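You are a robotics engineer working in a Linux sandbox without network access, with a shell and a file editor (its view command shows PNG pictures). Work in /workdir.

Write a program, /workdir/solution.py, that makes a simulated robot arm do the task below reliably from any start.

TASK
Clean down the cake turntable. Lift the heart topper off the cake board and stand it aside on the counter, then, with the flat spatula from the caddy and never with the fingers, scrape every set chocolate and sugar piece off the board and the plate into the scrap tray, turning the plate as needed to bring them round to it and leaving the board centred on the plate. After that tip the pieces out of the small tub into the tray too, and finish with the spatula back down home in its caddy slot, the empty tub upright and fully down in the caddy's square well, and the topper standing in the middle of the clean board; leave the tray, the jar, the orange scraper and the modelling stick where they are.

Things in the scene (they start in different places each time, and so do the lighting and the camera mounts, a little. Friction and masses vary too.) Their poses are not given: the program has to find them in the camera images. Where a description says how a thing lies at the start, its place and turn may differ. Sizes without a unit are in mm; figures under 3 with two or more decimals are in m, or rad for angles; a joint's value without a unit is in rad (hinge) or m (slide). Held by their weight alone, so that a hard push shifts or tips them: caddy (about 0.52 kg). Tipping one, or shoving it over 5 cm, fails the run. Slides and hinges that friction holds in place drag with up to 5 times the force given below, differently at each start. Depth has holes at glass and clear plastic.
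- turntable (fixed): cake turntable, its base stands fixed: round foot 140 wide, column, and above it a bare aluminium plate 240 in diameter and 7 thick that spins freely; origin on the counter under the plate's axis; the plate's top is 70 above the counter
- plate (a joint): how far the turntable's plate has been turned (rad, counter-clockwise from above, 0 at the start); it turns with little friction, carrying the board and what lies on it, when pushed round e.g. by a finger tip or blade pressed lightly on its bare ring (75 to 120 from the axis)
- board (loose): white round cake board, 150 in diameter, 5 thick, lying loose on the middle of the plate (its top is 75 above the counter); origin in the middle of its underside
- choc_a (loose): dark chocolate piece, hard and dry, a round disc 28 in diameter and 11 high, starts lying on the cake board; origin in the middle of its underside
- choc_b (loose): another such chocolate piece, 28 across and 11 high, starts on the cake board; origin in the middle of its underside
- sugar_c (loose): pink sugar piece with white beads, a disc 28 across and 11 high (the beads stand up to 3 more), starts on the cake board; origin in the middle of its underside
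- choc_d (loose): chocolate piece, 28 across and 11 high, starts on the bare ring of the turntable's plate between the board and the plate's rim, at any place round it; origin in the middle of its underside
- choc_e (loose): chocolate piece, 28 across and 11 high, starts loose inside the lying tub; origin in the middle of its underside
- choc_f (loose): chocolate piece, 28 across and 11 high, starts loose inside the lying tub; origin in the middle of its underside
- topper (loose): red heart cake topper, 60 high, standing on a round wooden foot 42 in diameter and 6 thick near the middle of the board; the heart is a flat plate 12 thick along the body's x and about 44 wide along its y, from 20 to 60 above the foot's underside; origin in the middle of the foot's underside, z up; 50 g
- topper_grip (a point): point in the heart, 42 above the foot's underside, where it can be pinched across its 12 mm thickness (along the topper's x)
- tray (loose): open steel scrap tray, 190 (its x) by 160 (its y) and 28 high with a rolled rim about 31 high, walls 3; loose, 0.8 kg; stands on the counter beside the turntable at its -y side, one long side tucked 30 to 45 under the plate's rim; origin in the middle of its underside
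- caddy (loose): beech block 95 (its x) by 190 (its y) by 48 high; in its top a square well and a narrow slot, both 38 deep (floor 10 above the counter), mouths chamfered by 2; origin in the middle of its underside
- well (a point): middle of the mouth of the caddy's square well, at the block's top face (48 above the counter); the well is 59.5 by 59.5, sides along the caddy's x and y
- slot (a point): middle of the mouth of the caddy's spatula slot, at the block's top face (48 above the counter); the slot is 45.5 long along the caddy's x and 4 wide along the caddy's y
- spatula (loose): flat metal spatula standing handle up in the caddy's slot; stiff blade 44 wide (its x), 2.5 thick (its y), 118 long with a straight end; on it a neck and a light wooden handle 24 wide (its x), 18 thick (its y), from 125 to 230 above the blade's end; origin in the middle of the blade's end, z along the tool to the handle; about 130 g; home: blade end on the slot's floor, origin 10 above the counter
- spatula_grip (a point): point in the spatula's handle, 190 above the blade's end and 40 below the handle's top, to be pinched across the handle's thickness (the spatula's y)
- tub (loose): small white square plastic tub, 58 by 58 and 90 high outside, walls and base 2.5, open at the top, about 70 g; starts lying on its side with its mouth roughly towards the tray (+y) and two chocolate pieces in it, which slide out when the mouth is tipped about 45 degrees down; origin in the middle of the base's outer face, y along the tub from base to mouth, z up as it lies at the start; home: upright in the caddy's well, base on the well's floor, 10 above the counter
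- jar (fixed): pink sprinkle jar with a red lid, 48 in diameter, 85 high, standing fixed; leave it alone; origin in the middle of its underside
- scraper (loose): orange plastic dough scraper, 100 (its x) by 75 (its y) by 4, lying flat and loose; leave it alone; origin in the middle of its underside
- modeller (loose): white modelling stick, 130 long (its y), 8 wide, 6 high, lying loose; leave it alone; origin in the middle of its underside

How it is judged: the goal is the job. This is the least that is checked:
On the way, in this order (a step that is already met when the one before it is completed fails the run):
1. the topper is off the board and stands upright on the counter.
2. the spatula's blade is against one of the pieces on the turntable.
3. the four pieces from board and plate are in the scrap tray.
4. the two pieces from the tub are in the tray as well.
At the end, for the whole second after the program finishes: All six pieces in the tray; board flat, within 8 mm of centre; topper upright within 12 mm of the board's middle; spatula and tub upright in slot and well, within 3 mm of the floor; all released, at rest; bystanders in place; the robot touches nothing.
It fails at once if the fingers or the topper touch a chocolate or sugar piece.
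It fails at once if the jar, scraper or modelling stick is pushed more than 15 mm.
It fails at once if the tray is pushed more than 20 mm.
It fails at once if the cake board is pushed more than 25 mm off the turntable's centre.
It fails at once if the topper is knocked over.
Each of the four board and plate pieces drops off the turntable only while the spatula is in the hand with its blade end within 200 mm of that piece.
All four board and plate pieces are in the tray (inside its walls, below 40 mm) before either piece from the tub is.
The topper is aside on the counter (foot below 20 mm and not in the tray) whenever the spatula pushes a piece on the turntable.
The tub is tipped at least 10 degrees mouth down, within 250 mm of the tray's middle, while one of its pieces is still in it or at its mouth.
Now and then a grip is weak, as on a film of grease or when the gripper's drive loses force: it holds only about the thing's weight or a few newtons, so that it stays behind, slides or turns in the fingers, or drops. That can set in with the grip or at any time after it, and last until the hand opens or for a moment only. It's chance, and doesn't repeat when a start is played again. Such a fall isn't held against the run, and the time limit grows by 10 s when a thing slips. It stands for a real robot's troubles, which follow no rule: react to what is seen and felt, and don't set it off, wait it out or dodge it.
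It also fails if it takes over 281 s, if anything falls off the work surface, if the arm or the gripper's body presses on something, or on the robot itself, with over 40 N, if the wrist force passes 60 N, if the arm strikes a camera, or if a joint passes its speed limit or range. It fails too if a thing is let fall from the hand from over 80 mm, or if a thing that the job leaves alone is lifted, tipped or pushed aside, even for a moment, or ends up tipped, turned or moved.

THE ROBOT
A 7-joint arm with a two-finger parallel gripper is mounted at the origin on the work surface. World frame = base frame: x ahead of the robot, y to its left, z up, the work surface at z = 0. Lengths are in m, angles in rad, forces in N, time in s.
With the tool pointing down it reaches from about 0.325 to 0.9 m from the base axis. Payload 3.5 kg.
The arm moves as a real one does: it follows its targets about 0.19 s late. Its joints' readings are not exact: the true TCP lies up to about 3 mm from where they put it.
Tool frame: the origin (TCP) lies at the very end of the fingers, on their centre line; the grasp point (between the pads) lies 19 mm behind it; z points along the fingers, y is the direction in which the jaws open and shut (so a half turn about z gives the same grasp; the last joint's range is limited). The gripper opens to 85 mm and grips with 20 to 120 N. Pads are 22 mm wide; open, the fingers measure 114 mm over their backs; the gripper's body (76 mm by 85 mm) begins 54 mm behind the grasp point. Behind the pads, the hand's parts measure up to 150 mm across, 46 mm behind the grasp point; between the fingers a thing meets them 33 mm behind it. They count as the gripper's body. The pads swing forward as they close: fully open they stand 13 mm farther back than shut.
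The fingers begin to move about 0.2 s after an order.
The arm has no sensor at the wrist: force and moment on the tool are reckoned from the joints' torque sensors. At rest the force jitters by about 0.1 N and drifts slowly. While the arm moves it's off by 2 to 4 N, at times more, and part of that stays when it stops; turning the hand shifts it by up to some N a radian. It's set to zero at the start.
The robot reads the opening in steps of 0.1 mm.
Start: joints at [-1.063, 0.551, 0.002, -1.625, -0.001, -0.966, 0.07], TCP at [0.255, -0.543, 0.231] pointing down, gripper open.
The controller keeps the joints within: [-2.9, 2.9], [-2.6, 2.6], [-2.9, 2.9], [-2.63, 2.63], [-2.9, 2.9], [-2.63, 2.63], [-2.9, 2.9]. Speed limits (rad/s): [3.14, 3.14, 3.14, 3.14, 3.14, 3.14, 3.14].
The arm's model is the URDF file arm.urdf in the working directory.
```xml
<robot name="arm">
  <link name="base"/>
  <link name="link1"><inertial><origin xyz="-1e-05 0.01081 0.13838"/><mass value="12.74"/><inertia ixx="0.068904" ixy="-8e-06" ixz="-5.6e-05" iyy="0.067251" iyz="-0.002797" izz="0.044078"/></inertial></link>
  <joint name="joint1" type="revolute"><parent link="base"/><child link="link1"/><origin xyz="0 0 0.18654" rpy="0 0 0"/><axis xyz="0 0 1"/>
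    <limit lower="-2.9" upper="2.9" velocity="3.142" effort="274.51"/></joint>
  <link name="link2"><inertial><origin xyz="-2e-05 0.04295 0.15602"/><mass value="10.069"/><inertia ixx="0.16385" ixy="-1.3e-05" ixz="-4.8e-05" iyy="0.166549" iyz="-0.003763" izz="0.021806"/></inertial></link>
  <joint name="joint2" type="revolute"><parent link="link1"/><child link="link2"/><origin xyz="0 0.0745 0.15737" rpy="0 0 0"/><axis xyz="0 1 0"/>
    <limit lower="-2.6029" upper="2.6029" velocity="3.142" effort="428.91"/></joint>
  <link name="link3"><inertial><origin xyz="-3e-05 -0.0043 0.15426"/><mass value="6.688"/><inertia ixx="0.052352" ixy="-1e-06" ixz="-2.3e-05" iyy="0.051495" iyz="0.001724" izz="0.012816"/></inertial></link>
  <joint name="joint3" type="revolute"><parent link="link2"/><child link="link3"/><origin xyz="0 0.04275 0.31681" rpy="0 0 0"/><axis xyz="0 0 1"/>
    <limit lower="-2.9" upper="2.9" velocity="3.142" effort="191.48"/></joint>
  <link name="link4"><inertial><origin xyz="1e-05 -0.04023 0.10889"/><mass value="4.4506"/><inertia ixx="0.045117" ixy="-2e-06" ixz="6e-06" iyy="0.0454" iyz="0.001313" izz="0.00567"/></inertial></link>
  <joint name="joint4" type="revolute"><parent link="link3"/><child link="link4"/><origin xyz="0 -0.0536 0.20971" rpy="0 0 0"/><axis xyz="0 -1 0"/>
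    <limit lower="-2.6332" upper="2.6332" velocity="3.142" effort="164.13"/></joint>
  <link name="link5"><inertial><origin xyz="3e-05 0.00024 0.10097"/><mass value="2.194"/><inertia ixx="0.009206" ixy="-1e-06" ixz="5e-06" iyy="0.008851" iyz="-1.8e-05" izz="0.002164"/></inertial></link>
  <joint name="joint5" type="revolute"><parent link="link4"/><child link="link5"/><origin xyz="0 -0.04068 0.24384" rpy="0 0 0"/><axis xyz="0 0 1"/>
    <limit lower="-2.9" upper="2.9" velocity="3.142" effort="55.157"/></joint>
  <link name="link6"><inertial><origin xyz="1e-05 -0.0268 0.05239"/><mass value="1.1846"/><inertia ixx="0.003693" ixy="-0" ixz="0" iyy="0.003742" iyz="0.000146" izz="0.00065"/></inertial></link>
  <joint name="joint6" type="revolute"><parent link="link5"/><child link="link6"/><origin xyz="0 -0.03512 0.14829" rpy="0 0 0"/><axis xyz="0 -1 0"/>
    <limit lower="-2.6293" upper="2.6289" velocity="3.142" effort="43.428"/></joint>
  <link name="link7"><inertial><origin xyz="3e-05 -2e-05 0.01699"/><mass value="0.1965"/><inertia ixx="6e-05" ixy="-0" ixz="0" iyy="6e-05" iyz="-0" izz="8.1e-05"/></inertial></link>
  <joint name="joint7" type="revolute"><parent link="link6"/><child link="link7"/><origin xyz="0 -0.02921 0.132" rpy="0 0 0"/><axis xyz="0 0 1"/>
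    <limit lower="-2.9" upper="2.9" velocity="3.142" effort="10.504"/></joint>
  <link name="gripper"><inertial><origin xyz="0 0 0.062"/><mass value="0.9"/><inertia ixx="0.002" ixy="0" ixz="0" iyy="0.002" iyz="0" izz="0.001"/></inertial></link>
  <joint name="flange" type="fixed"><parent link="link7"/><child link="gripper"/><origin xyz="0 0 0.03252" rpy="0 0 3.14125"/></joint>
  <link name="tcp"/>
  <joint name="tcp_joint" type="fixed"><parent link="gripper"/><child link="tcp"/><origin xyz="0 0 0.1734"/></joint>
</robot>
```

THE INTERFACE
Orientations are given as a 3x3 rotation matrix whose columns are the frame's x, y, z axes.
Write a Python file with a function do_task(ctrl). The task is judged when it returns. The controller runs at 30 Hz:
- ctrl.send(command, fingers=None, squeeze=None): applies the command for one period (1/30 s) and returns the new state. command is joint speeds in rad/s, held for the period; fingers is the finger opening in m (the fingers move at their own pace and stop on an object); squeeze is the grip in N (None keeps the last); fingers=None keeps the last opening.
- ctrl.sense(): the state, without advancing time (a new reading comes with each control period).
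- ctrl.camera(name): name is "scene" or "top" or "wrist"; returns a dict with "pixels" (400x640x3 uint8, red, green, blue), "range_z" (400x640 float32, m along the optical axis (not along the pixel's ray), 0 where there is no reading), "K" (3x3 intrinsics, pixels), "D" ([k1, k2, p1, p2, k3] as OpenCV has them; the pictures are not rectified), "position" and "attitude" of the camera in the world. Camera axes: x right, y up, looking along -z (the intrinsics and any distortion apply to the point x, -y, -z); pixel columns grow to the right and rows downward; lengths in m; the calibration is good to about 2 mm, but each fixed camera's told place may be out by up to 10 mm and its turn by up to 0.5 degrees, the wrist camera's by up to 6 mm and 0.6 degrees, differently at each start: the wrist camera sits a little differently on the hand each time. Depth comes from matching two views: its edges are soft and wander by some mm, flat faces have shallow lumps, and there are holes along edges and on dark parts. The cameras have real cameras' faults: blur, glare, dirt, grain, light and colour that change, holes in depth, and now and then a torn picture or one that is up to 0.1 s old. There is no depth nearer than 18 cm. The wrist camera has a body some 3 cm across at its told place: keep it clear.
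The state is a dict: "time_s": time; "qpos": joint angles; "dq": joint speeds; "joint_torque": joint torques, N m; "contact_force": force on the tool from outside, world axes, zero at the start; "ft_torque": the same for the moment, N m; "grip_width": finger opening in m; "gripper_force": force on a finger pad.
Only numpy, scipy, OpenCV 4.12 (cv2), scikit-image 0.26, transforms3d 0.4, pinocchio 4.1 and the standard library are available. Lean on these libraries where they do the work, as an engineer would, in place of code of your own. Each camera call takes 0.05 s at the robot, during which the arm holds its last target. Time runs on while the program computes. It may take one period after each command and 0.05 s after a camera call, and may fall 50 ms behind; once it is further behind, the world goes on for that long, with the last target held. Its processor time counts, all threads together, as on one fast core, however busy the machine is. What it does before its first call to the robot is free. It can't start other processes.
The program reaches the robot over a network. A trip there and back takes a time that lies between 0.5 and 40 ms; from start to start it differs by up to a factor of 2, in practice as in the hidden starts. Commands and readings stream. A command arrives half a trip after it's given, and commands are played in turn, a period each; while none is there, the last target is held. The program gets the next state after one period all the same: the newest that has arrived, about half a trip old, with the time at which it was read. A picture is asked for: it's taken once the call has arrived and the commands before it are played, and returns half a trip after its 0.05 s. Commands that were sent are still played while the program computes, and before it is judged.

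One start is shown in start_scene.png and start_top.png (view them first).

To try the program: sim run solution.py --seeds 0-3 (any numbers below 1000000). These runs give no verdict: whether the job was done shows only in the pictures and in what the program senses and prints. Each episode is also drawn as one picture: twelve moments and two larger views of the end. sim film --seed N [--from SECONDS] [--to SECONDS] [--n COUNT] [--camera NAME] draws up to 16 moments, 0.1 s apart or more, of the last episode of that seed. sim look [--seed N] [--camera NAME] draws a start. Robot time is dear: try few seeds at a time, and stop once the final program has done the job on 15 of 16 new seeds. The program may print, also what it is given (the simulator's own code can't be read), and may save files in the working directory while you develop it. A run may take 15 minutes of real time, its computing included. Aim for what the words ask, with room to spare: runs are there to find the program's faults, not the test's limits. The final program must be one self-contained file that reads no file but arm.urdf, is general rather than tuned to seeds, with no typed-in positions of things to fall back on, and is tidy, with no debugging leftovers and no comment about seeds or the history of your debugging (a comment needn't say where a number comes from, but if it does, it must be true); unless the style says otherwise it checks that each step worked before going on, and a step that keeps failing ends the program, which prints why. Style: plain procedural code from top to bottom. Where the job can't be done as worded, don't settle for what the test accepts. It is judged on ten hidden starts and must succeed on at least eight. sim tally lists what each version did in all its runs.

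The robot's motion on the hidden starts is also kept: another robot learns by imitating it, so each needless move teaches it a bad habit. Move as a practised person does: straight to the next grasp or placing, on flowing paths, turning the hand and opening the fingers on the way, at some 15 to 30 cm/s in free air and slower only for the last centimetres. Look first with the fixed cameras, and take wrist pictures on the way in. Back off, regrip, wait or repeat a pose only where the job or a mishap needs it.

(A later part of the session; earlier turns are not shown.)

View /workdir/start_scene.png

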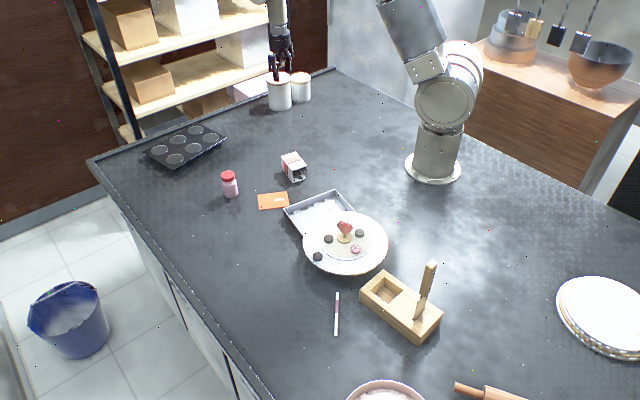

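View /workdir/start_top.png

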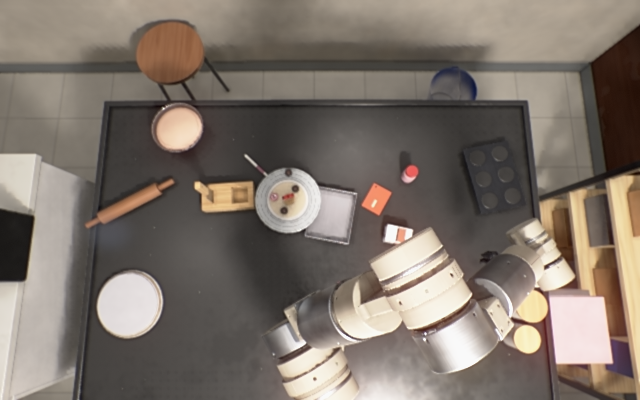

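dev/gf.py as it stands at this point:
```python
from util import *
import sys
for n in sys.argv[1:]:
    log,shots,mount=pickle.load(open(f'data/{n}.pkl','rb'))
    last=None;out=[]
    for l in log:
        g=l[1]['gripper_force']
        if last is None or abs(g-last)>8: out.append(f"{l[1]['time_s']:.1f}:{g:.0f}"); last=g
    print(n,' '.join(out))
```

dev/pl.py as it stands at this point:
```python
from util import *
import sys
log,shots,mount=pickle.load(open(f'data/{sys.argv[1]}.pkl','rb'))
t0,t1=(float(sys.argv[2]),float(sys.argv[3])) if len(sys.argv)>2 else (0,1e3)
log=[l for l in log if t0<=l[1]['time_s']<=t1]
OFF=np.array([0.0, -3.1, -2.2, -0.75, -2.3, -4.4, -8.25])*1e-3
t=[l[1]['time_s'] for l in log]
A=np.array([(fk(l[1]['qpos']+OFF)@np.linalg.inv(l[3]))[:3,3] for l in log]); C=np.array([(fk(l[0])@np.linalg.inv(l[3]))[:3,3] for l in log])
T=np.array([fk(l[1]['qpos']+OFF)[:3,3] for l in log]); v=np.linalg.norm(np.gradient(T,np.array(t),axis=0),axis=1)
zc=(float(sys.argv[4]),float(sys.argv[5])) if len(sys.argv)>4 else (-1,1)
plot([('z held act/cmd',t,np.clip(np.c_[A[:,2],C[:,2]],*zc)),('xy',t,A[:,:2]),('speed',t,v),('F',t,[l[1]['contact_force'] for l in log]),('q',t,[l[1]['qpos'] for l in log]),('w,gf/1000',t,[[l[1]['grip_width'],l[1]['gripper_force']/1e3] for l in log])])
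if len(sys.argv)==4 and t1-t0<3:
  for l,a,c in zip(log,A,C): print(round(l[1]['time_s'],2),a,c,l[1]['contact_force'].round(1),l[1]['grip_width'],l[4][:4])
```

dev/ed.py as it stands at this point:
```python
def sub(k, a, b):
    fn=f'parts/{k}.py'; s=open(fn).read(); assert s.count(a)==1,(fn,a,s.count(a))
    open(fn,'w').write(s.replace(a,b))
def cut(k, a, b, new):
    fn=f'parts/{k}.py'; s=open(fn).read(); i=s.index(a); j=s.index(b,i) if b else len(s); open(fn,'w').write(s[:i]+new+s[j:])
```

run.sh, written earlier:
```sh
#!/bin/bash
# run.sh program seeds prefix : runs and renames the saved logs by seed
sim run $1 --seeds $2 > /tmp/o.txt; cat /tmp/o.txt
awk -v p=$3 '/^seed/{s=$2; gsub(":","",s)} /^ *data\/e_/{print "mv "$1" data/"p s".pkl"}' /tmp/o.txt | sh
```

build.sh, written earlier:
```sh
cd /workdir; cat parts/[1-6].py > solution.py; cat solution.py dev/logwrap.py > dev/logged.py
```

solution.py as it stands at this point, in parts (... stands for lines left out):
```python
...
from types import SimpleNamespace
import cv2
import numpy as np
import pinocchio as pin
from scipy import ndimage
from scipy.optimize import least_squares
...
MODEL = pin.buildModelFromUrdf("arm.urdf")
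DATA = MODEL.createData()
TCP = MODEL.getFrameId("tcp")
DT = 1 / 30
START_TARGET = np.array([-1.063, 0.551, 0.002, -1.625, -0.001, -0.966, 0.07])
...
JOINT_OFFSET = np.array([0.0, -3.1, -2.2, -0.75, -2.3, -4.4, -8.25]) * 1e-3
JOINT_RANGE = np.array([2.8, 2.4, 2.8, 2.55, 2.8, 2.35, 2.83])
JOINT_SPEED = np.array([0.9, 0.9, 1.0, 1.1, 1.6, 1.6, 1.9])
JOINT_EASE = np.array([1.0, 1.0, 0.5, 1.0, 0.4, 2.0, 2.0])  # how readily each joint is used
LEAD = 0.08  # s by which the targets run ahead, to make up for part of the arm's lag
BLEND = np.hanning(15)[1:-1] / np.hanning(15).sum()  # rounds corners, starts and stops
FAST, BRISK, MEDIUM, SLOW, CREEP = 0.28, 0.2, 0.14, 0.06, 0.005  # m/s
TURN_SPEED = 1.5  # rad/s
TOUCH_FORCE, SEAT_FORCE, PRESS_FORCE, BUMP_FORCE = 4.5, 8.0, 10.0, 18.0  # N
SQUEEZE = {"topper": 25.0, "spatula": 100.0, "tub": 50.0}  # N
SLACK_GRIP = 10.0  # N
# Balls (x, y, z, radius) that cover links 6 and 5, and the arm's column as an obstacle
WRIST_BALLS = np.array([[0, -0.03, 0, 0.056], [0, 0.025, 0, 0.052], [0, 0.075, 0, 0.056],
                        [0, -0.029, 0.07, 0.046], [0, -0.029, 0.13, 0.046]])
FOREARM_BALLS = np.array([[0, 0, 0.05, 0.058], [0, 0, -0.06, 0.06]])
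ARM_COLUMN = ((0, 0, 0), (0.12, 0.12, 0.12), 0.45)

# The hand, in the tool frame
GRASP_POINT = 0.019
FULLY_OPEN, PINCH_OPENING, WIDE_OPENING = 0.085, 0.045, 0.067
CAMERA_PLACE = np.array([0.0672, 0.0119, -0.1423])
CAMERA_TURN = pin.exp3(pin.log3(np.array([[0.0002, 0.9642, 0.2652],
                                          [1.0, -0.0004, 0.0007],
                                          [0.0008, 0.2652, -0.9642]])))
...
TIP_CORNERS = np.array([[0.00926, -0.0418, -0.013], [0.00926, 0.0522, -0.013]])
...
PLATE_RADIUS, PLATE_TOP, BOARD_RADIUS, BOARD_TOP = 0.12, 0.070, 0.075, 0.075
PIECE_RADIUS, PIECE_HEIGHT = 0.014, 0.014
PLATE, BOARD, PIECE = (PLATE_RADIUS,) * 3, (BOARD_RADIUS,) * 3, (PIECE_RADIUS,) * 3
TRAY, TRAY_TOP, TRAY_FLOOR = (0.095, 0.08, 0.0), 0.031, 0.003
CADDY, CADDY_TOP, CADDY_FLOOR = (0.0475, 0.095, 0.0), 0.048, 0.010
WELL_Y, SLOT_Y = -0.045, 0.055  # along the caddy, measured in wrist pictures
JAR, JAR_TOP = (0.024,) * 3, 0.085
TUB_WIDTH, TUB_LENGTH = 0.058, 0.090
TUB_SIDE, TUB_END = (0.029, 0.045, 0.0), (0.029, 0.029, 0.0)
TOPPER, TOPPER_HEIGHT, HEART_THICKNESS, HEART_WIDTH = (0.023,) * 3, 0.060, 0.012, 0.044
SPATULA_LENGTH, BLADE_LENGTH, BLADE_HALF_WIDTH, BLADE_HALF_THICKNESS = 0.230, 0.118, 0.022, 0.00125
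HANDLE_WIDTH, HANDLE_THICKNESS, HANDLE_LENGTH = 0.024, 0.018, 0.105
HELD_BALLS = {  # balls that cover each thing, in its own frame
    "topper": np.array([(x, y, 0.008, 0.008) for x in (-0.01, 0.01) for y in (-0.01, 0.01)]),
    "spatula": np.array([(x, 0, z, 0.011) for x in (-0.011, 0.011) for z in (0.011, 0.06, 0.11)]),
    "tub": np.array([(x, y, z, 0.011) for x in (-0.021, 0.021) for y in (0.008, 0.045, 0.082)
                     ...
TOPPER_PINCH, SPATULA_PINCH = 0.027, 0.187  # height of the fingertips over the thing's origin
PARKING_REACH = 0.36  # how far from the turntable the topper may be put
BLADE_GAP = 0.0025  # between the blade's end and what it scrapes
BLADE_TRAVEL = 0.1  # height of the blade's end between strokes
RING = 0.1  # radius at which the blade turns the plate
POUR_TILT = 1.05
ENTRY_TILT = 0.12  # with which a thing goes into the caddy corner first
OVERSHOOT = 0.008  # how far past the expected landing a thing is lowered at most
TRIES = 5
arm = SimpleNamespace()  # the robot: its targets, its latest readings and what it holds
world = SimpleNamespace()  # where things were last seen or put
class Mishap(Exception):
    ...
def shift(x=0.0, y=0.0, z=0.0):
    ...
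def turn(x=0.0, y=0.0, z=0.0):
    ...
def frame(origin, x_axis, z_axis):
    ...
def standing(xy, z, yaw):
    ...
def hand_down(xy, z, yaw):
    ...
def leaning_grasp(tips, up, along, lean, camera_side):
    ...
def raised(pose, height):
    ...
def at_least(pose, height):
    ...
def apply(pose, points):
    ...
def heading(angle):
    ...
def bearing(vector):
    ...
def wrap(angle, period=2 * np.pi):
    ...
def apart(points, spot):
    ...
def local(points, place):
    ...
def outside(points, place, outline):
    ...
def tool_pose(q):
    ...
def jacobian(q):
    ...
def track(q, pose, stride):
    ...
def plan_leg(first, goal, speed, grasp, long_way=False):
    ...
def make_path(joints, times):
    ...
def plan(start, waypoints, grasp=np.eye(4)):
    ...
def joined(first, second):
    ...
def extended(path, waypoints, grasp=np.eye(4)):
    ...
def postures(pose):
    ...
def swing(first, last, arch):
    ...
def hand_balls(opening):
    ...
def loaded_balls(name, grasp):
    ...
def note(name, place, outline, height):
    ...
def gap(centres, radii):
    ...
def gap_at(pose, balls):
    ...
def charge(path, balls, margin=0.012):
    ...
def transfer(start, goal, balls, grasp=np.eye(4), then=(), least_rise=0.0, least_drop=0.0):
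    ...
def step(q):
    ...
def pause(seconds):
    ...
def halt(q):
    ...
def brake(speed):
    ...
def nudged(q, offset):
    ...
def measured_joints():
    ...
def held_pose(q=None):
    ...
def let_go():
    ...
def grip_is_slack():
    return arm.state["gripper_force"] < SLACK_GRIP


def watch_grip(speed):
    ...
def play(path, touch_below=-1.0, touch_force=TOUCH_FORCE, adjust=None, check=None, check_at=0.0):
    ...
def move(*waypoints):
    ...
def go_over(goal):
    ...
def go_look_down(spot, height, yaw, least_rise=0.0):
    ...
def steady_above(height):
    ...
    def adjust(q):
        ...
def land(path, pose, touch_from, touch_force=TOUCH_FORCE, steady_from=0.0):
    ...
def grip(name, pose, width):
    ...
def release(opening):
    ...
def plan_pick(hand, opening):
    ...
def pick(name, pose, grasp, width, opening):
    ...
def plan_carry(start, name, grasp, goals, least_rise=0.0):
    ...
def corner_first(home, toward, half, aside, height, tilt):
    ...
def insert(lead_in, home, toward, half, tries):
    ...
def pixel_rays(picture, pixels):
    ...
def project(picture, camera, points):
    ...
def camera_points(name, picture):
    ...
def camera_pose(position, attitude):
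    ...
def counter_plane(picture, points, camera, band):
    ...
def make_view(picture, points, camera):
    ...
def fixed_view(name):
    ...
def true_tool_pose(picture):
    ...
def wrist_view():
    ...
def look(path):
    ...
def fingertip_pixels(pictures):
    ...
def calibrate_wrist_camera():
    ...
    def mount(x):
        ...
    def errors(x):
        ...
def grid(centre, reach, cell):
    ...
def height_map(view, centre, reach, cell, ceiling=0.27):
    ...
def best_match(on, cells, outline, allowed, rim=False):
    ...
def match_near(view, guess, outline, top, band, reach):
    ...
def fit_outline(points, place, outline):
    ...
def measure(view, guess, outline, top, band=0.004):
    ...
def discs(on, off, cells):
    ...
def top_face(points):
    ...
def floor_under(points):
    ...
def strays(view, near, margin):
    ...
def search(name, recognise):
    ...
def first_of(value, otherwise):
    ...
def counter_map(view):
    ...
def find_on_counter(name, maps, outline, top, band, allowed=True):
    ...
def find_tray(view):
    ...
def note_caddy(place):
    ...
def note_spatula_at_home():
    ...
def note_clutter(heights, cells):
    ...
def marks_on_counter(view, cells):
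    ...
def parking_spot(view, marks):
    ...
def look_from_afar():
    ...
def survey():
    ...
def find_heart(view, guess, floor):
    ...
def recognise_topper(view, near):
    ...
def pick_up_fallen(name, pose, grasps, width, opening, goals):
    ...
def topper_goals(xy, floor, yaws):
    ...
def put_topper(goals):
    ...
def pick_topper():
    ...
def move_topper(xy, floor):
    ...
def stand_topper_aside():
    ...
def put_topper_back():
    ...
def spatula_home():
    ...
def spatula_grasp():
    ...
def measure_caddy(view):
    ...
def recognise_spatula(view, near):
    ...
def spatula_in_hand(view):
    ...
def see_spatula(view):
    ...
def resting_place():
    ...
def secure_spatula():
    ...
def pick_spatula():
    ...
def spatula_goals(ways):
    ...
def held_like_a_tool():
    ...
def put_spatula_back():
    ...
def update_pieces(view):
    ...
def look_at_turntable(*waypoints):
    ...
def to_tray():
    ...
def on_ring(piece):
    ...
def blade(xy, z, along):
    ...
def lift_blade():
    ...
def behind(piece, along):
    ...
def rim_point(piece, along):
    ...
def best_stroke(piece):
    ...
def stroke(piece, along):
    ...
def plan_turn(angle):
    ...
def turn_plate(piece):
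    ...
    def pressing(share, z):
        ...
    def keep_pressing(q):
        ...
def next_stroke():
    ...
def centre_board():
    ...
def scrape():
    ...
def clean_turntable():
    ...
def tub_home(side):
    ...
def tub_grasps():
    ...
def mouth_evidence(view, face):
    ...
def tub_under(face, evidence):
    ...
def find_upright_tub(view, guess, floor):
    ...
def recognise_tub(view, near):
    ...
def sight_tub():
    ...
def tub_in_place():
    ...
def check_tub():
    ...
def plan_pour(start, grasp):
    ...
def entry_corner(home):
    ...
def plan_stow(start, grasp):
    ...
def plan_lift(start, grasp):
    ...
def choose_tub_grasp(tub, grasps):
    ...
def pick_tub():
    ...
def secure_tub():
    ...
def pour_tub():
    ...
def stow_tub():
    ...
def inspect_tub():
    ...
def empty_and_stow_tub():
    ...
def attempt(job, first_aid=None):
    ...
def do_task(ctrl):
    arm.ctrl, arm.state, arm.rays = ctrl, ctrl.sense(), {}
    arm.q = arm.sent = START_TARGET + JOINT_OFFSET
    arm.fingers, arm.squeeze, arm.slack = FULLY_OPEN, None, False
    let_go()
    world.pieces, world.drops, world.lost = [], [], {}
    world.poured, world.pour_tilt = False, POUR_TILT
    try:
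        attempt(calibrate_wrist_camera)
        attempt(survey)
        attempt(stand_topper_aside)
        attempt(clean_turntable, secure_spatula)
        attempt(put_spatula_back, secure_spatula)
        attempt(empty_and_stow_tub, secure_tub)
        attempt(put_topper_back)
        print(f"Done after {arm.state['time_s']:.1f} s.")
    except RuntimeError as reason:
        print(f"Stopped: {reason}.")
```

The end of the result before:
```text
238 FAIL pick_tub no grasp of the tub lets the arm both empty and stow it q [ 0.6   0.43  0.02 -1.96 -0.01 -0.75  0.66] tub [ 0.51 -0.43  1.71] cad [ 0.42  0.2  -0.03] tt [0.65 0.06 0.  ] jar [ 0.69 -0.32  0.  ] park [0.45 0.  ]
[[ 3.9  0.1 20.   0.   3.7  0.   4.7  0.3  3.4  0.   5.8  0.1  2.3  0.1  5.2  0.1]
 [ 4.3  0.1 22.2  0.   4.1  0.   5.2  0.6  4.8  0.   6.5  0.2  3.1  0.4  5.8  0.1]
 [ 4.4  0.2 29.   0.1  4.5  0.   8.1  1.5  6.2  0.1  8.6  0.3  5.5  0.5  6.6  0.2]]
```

```bash
cd /workdir && python3 -c "
import pickle
log,shots,m=pickle.load(open('data/r0.pkl','rb'))
print({s[0]:s[1]['position'].round(2) for s in shots[:5]})"; dev/run.sh dev/logged.py 4-7 r; python3 dev/gf.py r4 r5 r6 r7
```

```text
{'wrist': array([ 0.63, -0.02,  0.41]), 'scene': array([1.09, 0.69, 1.  ]), 'top': array([ 0.27, -0.02,  1.47])}
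seed 4: ran (64.63 s, 1.09 s of it while the program computed)
  peaks (forces smoothed over 0.04 s; joint_speed as a share of its limit): {'wrist_N': 14.61, 'joint_speed': 0.6}
  printed:
    Done after 63.3 s.
    data/e_1799222989837214.pkl
seed 5: ran (63.59 s, 1.32 s of it while the program computed)
  peaks (forces smoothed over 0.04 s; joint_speed as a share of its limit): {'wrist_N': 12.21, 'joint_speed': 0.6}
  printed:
    Done after 62.2 s.
    data/e_1799222986835251.pkl
seed 6: ran (63.93 s, 1.16 s of it while the program computed)
  peaks (forces smoothed over 0.04 s; joint_speed as a share of its limit): {'wrist_N': 13.21, 'joint_speed': 0.53}
  printed:
    Done after 62.5 s.
    data/e_1799222986827800.pkl
seed 7: ran (64.62 s, 1.11 s of it while the program computed)
  peaks (forces smoothed over 0.04 s; joint_speed as a share of its limit): {'wrist_N': 13.55, 'joint_speed': 0.51}
  printed:
    At 13.0 s the grip on the spatula went slack.
    At 14.0 s the grip on the spatula went slack.
    Done after 63.3 s.
    data/e_1799222988465973.pkl
seed 4 drawn, picture: /workdir/pics/film_44_4.png
seed 5 drawn, picture: /workdir/pics/film_44_5.png
seed 6 drawn, picture: /workdir/pics/film_44_6.png
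seed 7 drawn, picture: /workdir/pics/film_44_7.png
4 run
r4 0.6:0 5.7:27 8.9:0 12.8:67 12.9:97 35.5:0 42.0:54 54.9:0 59.1:26 61.9:0
r5 0.6:0 6.0:27 9.2:0 12.8:67 12.8:97 36.9:0 41.9:54 53.1:0 57.7:26 60.8:0
r6 0.6:0 5.8:8 5.8:26 9.0:0 13.0:67 13.0:97 36.6:0 41.6:53 52.7:0 58.2:25 61.1:0
r7 0.6:0 5.4:28 8.5:0 12.5:67 12.5:97 12.7:40 12.8:15 13.0:6 16.7:99 36.9:0 42.6:54 54.0:0 59.1:26 61.9:0
```

```bash
cd /workdir && python3 dev/pl.py r7 11 21; cp pics/p.png pics/p2.png; python3 dev/pl.py r4; cat > dev/ends.py <<'E'
import sys,cv2,numpy as np,glob,os
rows=[]
for s in sys.argv[1:]:
    f=max(glob.glob(f'pics/film_*_{s}.png'),key=os.path.getmtime); im=cv2.imread(f)[675:]
    w=cv2.resize(im[:,:600],None,fx=.66,fy=.66); t=im[100:300,100:500]; t=cv2.resize(t,(594,297),interpolation=cv2.INTER_CUBIC)
    r=np.hstack([w,t]); cv2.putText(r,s,(5,40),0,1,(0,255,255),2); rows.append(r)
if len(rows)%2: rows.append(rows[0]*0)
cv2.imwrite('pics/ends.png',np.vstack([np.hstack(rows[i:i+2]) for i in range(0,len(rows),2)]))
E
python3 dev/ends.py 2 3 4 5 6 7
```

View /workdir/pics/p2.png

View /workdir/pics/p.png

View /workdir/pics/ends.png

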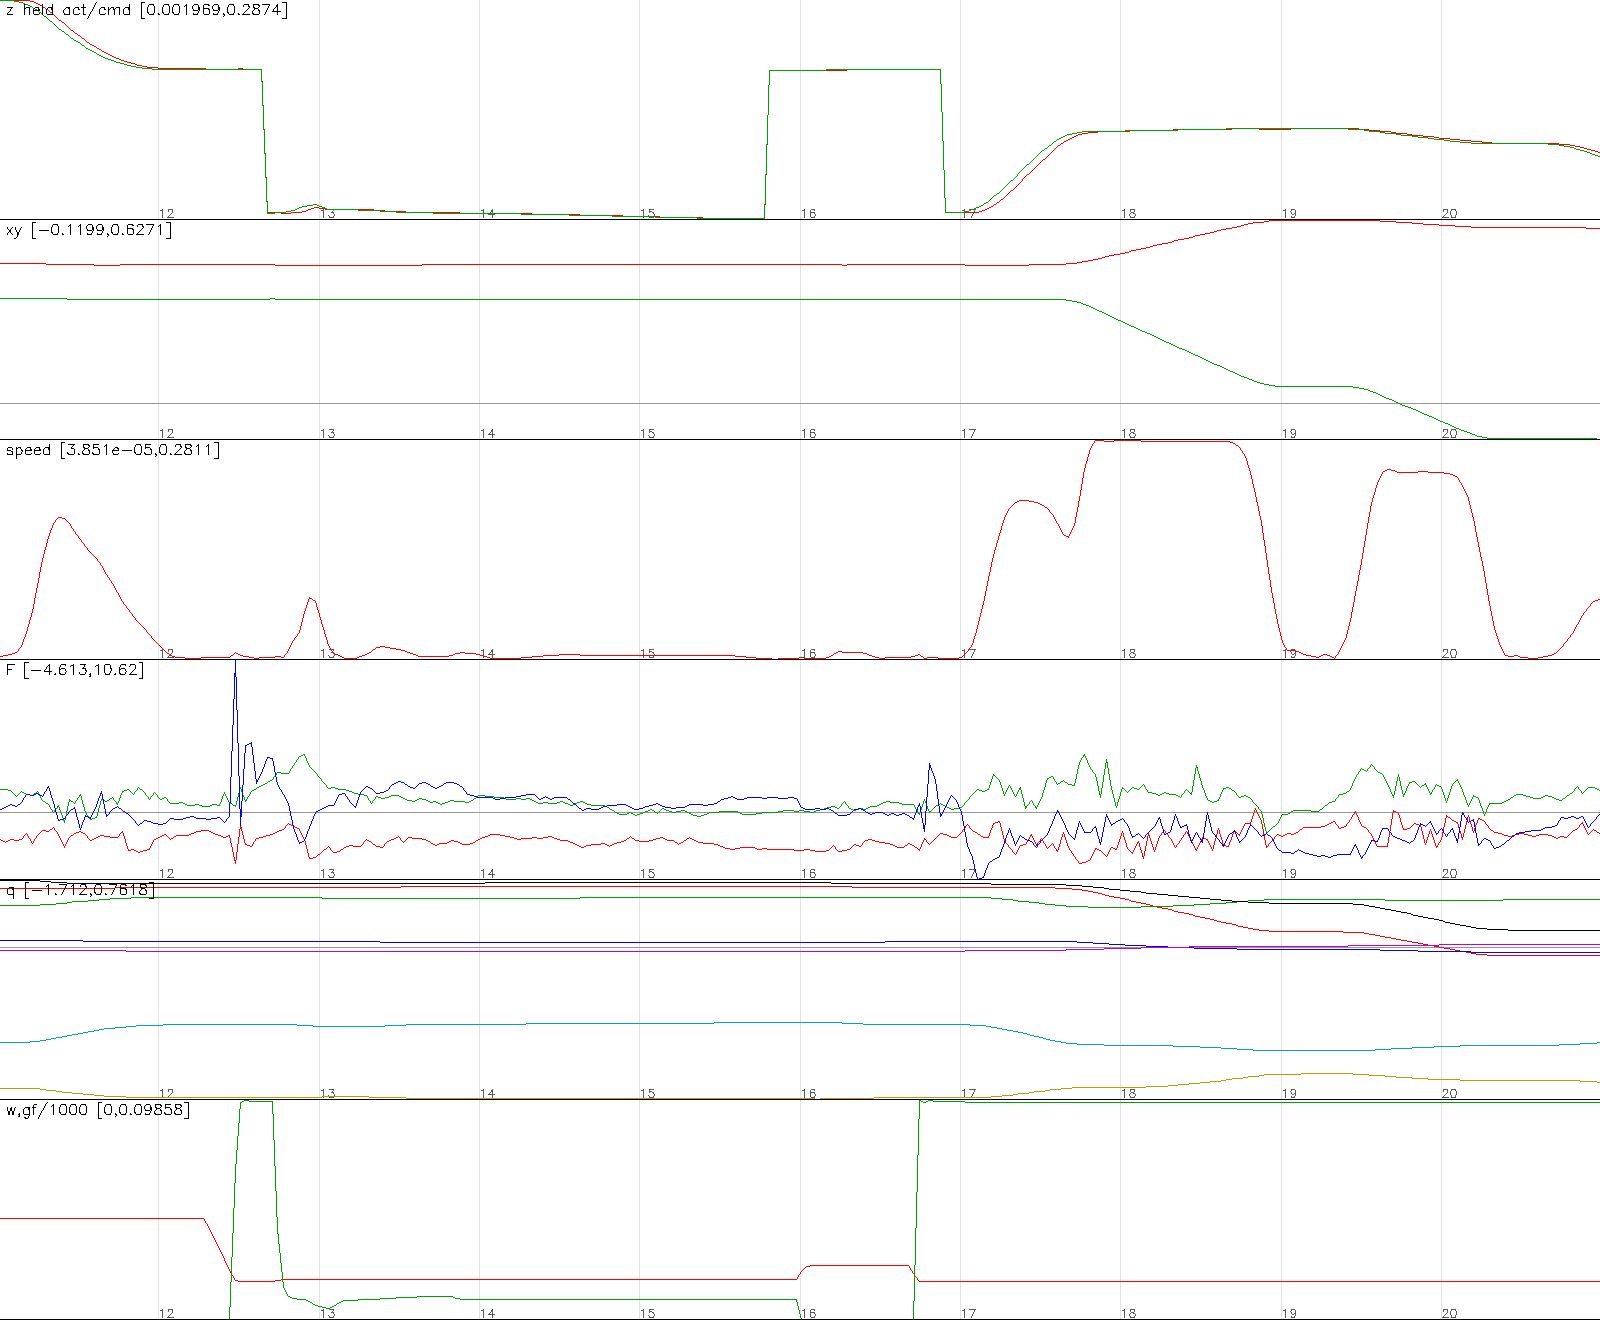

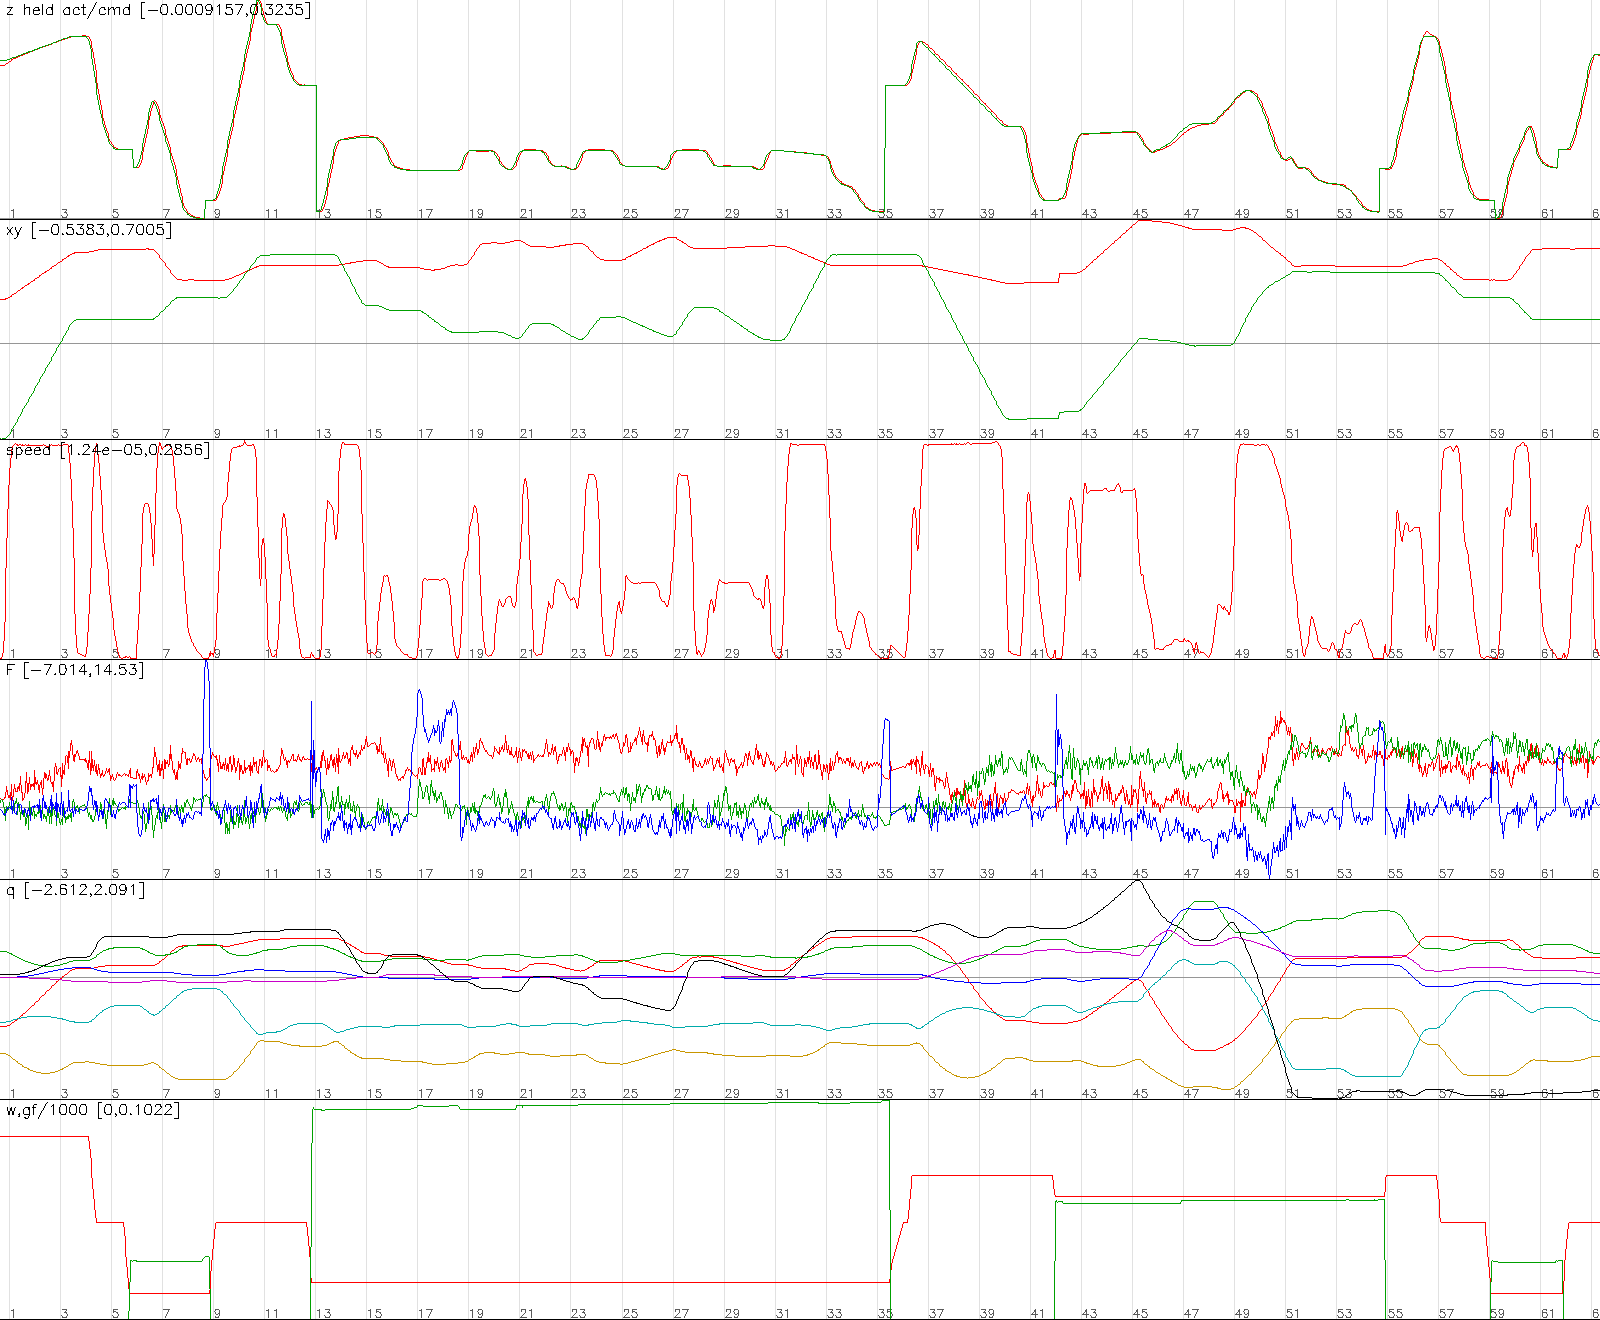

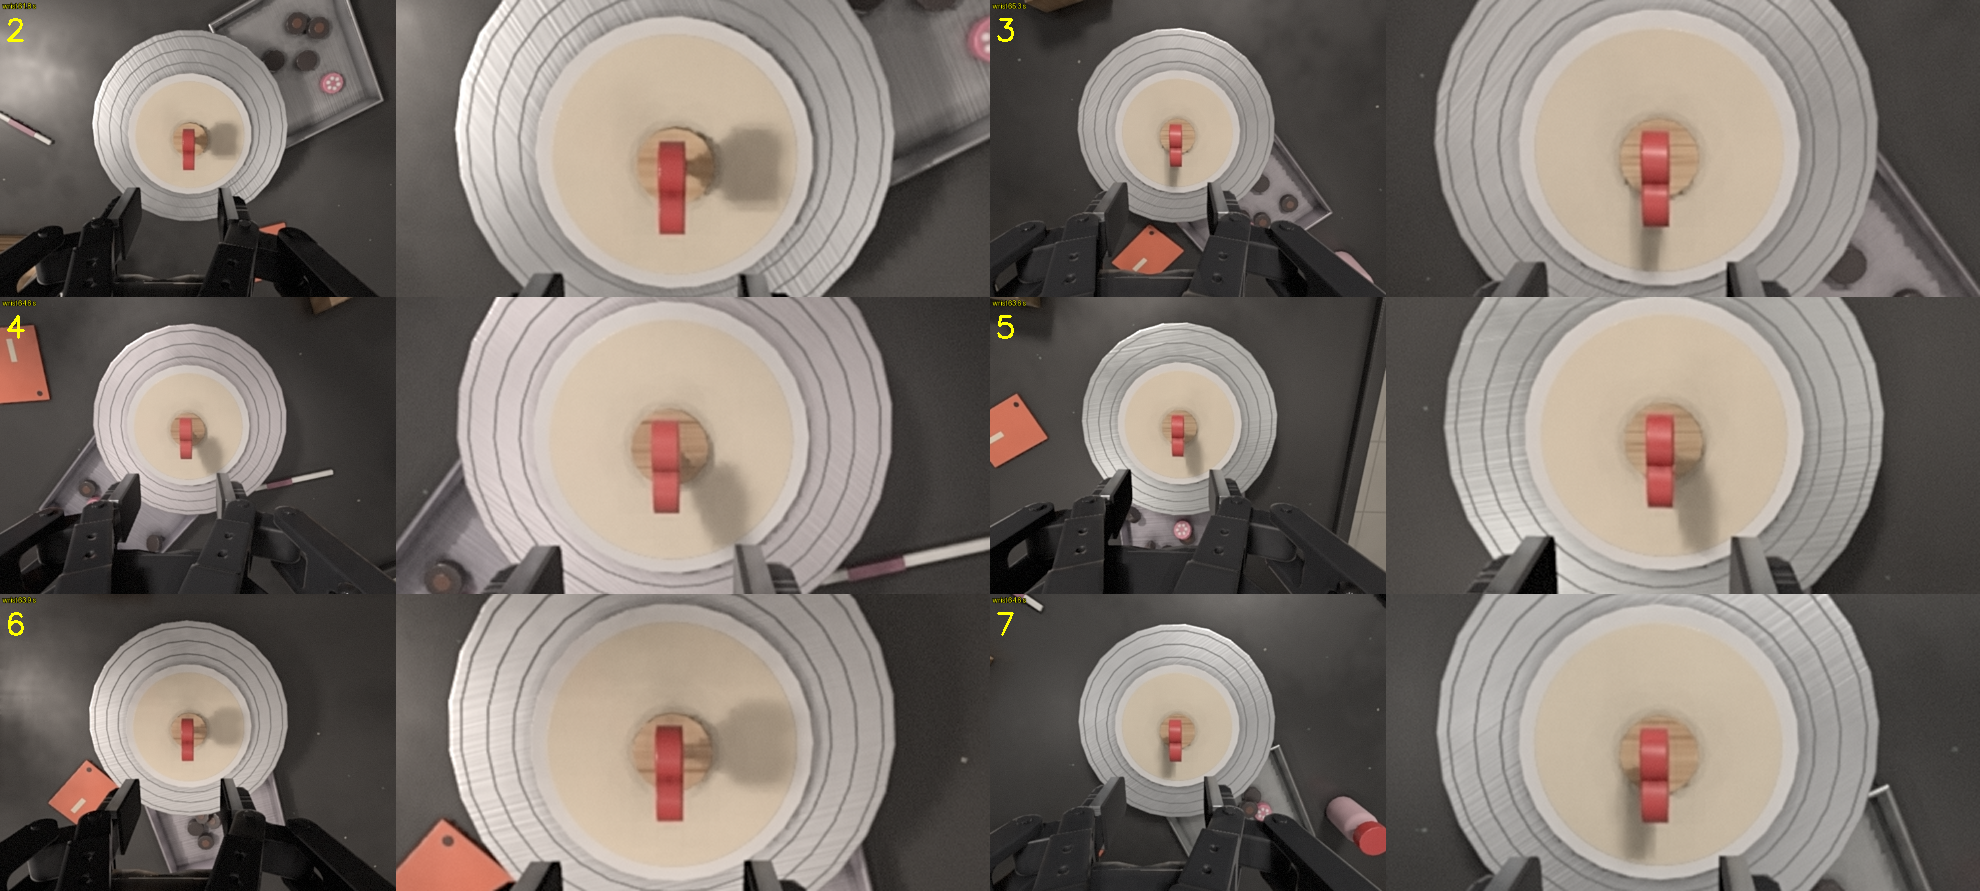

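```bash
cd /workdir && sed -i 's/t=im\[100:300,100:500\]/t=im[110:310,700:1100]/' dev/ends.py; python3 dev/ends.py 2 3 4 5 6 7; sim film --seed 4 --from 41 --to 57 --n 16
```

View /workdir/pics/ends.png

```text
picture: /workdir/pics/part_2_4.png
```

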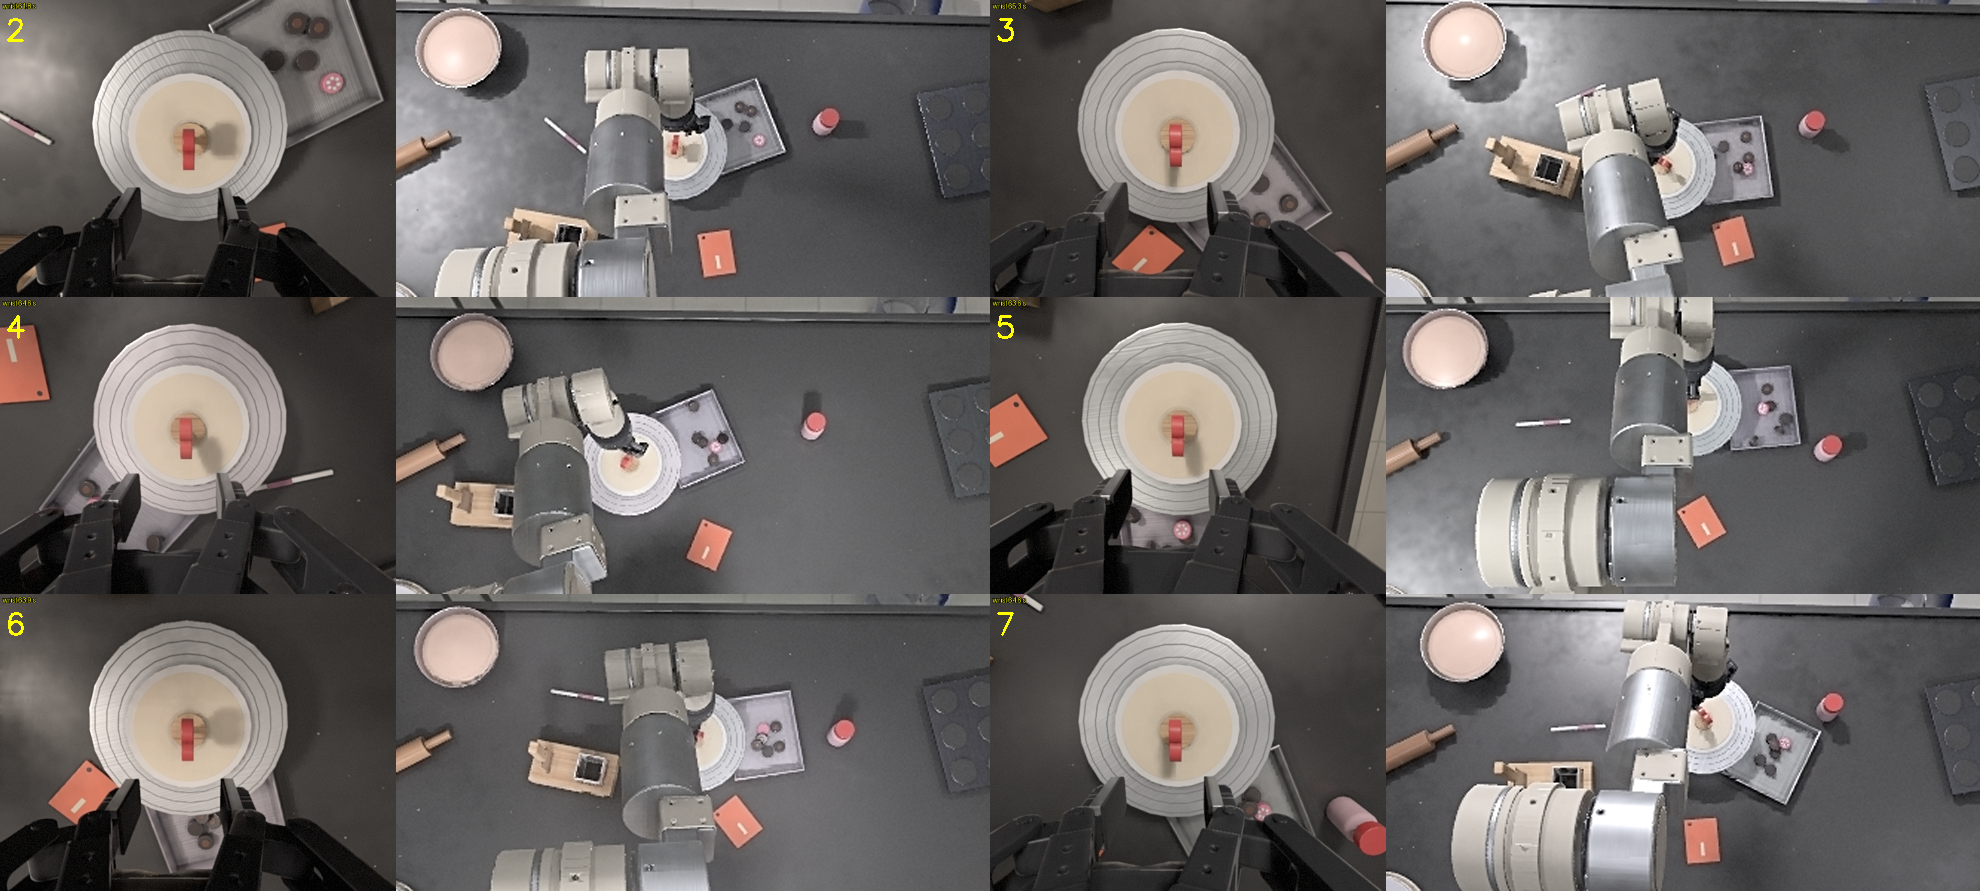

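View /workdir/pics/part_2_4.png

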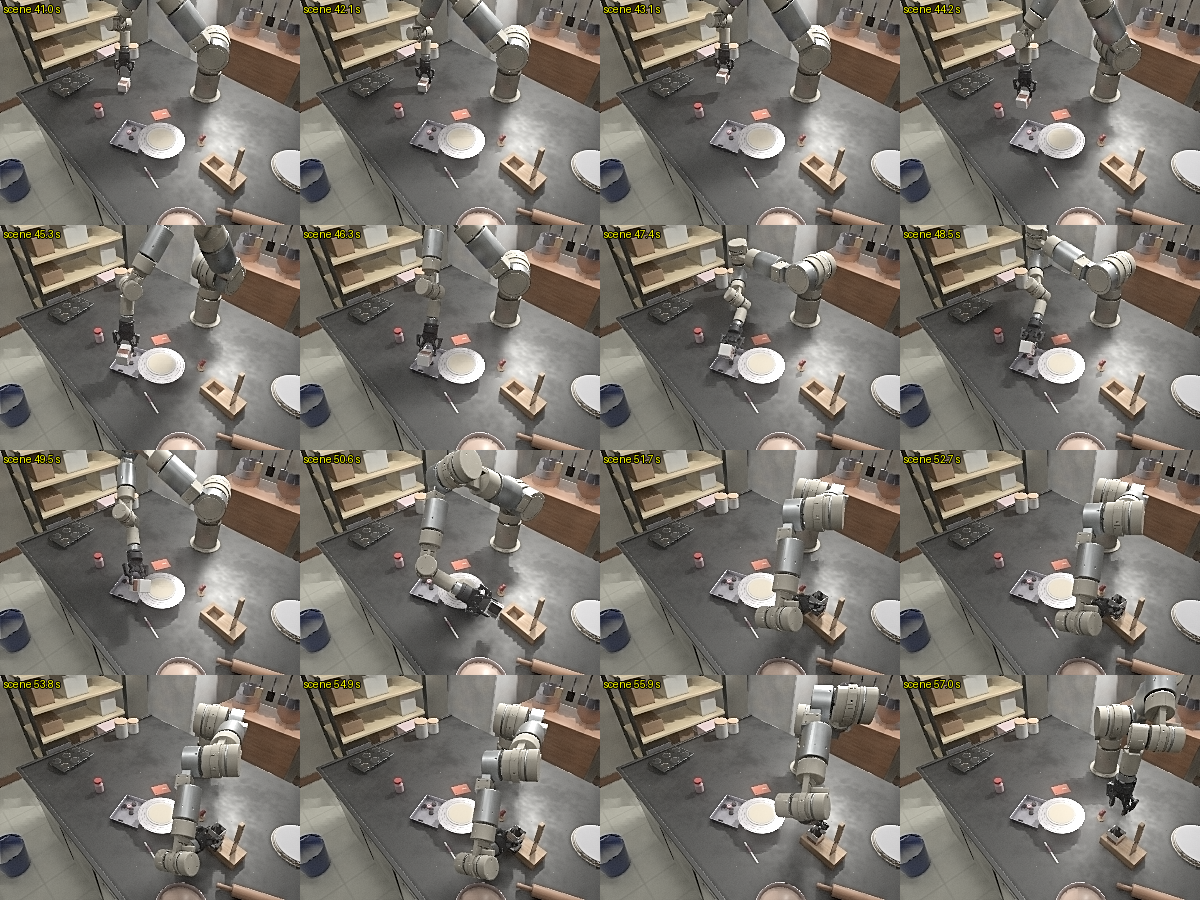

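```bash
cd /workdir && python3 - <<'E'
import sys; sys.path.insert(0,'dev')
from ed import *
sub(1,'SLACK_GRIP = 10.0  # N\n','')
sub(2,'''    return arm.state["gripper_force"] < SLACK_GRIP''','''    return arm.state["gripper_force"] < (0.7 if arm.slack else 0.45) * arm.squeeze''')
sub(6,'FULLY_OPEN, None, False','FULLY_OPEN, SQUEEZE["topper"], False')
E
sh dev/build.sh
cat > dev/inject.py <<'E'

_plain = do_task
def do_task(ctrl):
    st = SimpleNamespace(held=None, t0=0, count={}, until=-1, w=0)
    def send(c, fingers=None, squeeze=None):
        t = arm.state['time_s']
        if arm.held != st.held:
            st.held, st.t0 = arm.held, t
            st.count[arm.held] = st.count.get(arm.held, 0) + 1
        for e in list(EVENTS):
            name, n, after, gap_, dur = e
            if arm.held == name and st.count[name] == n and t - st.t0 >= after:
                EVENTS.remove(e); st.until, st.w = t + dur, arm.held_width + gap_
                print(f'inject {e} at {t:.1f}', held_pose()[:3, 3].round(3))
        if t < st.until and fingers == 0: fingers = st.w
        return ctrl.send(c, fingers=fingers, squeeze=squeeze)
    _plain(SimpleNamespace(send=send, camera=ctrl.camera, sense=ctrl.sense))
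E
cat > dev/inj.sh <<'E'
#!/bin/bash
# inj.sh seed "events" [extra override file]
(cat solution.py; echo "EVENTS=[$2]"; cat $3 dev/inject.py dev/logwrap.py </dev/null) > dev/x$1.py
sim run dev/x$1.py --seeds $1 > /tmp/o$1.txt; grep -v "data/e_\|^1 run" /tmp/o$1.txt
mv $(grep -o "data/e_.*pkl" /tmp/o$1.txt) data/i$1.pkl
E
chmod +x dev/inj.sh
dev/inj.sh 2 "('topper',1,0.15,.004,.4),('spatula',1,1.2,.004,.5)" > /tmp/a1 &
dev/inj.sh 3 "('tub',1,0.45,.004,.4),('topper',2,0.8,.004,.4)" > /tmp/a2 &
dev/inj.sh 5 "('spatula',1,2.0,.002,.1),('tub',1,6.0,.004,.4)" > /tmp/a3 &
wait; cat /tmp/a1 /tmp/a2 /tmp/a3
```

```text
seed 2: ran (79.87 s, 1.28 s of it while the program computed)
  peaks (forces smoothed over 0.04 s; joint_speed as a share of its limit): {'wrist_N': 37.44, 'joint_speed': 0.6}
  printed:
    inject ('topper', 1, 0.15, 0.004, 0.4) at 5.7 [0.575 0.    0.076]
    At 6.0 s the grip on the topper went slack.
    At 12.0 s the grip on the topper went slack.
    inject ('spatula', 1, 1.2, 0.004, 0.5) at 19.4 [0.443 0.216 0.118]
    At 19.7 s the grip on the spatula went slack.
    At 20.3 s the spatula slipped out of the fingers.
    At 75.4 s the grip on the topper went slack.
    Done after 78.5 s.
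seed 2 drawn, picture: /workdir/pics/film_47_2.png
seed 3: ran (72.98 s, 1.27 s of it while the program computed)
  peaks (forces smoothed over 0.04 s; joint_speed as a share of its limit): {'wrist_N': 15.0, 'joint_speed': 0.59}
  printed:
    At 44.1 s the grip on the tub went slack.
    inject ('tub', 1, 0.45, 0.004, 0.4) at 44.2 [ 0.454 -0.455  0.057]
    At 44.5 s the grip on the tub went slack.
    At 45.0 s the tub slipped out of the fingers.
    inject ('topper', 2, 0.8, 0.004, 0.4) at 66.7 [0.409 0.145 0.096]
    At 67.1 s the grip on the topper went slack.
    At 67.6 s the topper slipped out of the fingers.
    Stopped: the topper has fallen where the hand can't get at it.
seed 3 drawn, picture: /workdir/pics/film_45_3.png
seed 5: ran (78.88 s, 1.44 s of it while the program computed)
  peaks (forces smoothed over 0.04 s; joint_speed as a share of its limit): {'wrist_N': 12.81, 'joint_speed': 0.6}
  printed:
    At 13.4 s the grip on the spatula went slack.
    inject ('spatula', 1, 2.0, 0.002, 0.1) at 15.0 [0.448 0.258 0.007]
    At 49.8 s the tub has moved in the fingers.
    inject ('tub', 1, 6.0, 0.004, 0.4) at 51.6 [ 0.566 -0.296  0.115]
    At 51.9 s the grip on the tub went slack.
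    At 52.4 s the tub slipped out of the fingers.
    Done after 77.5 s.
seed 5 drawn, picture: /workdir/pics/film_46_5.png
```

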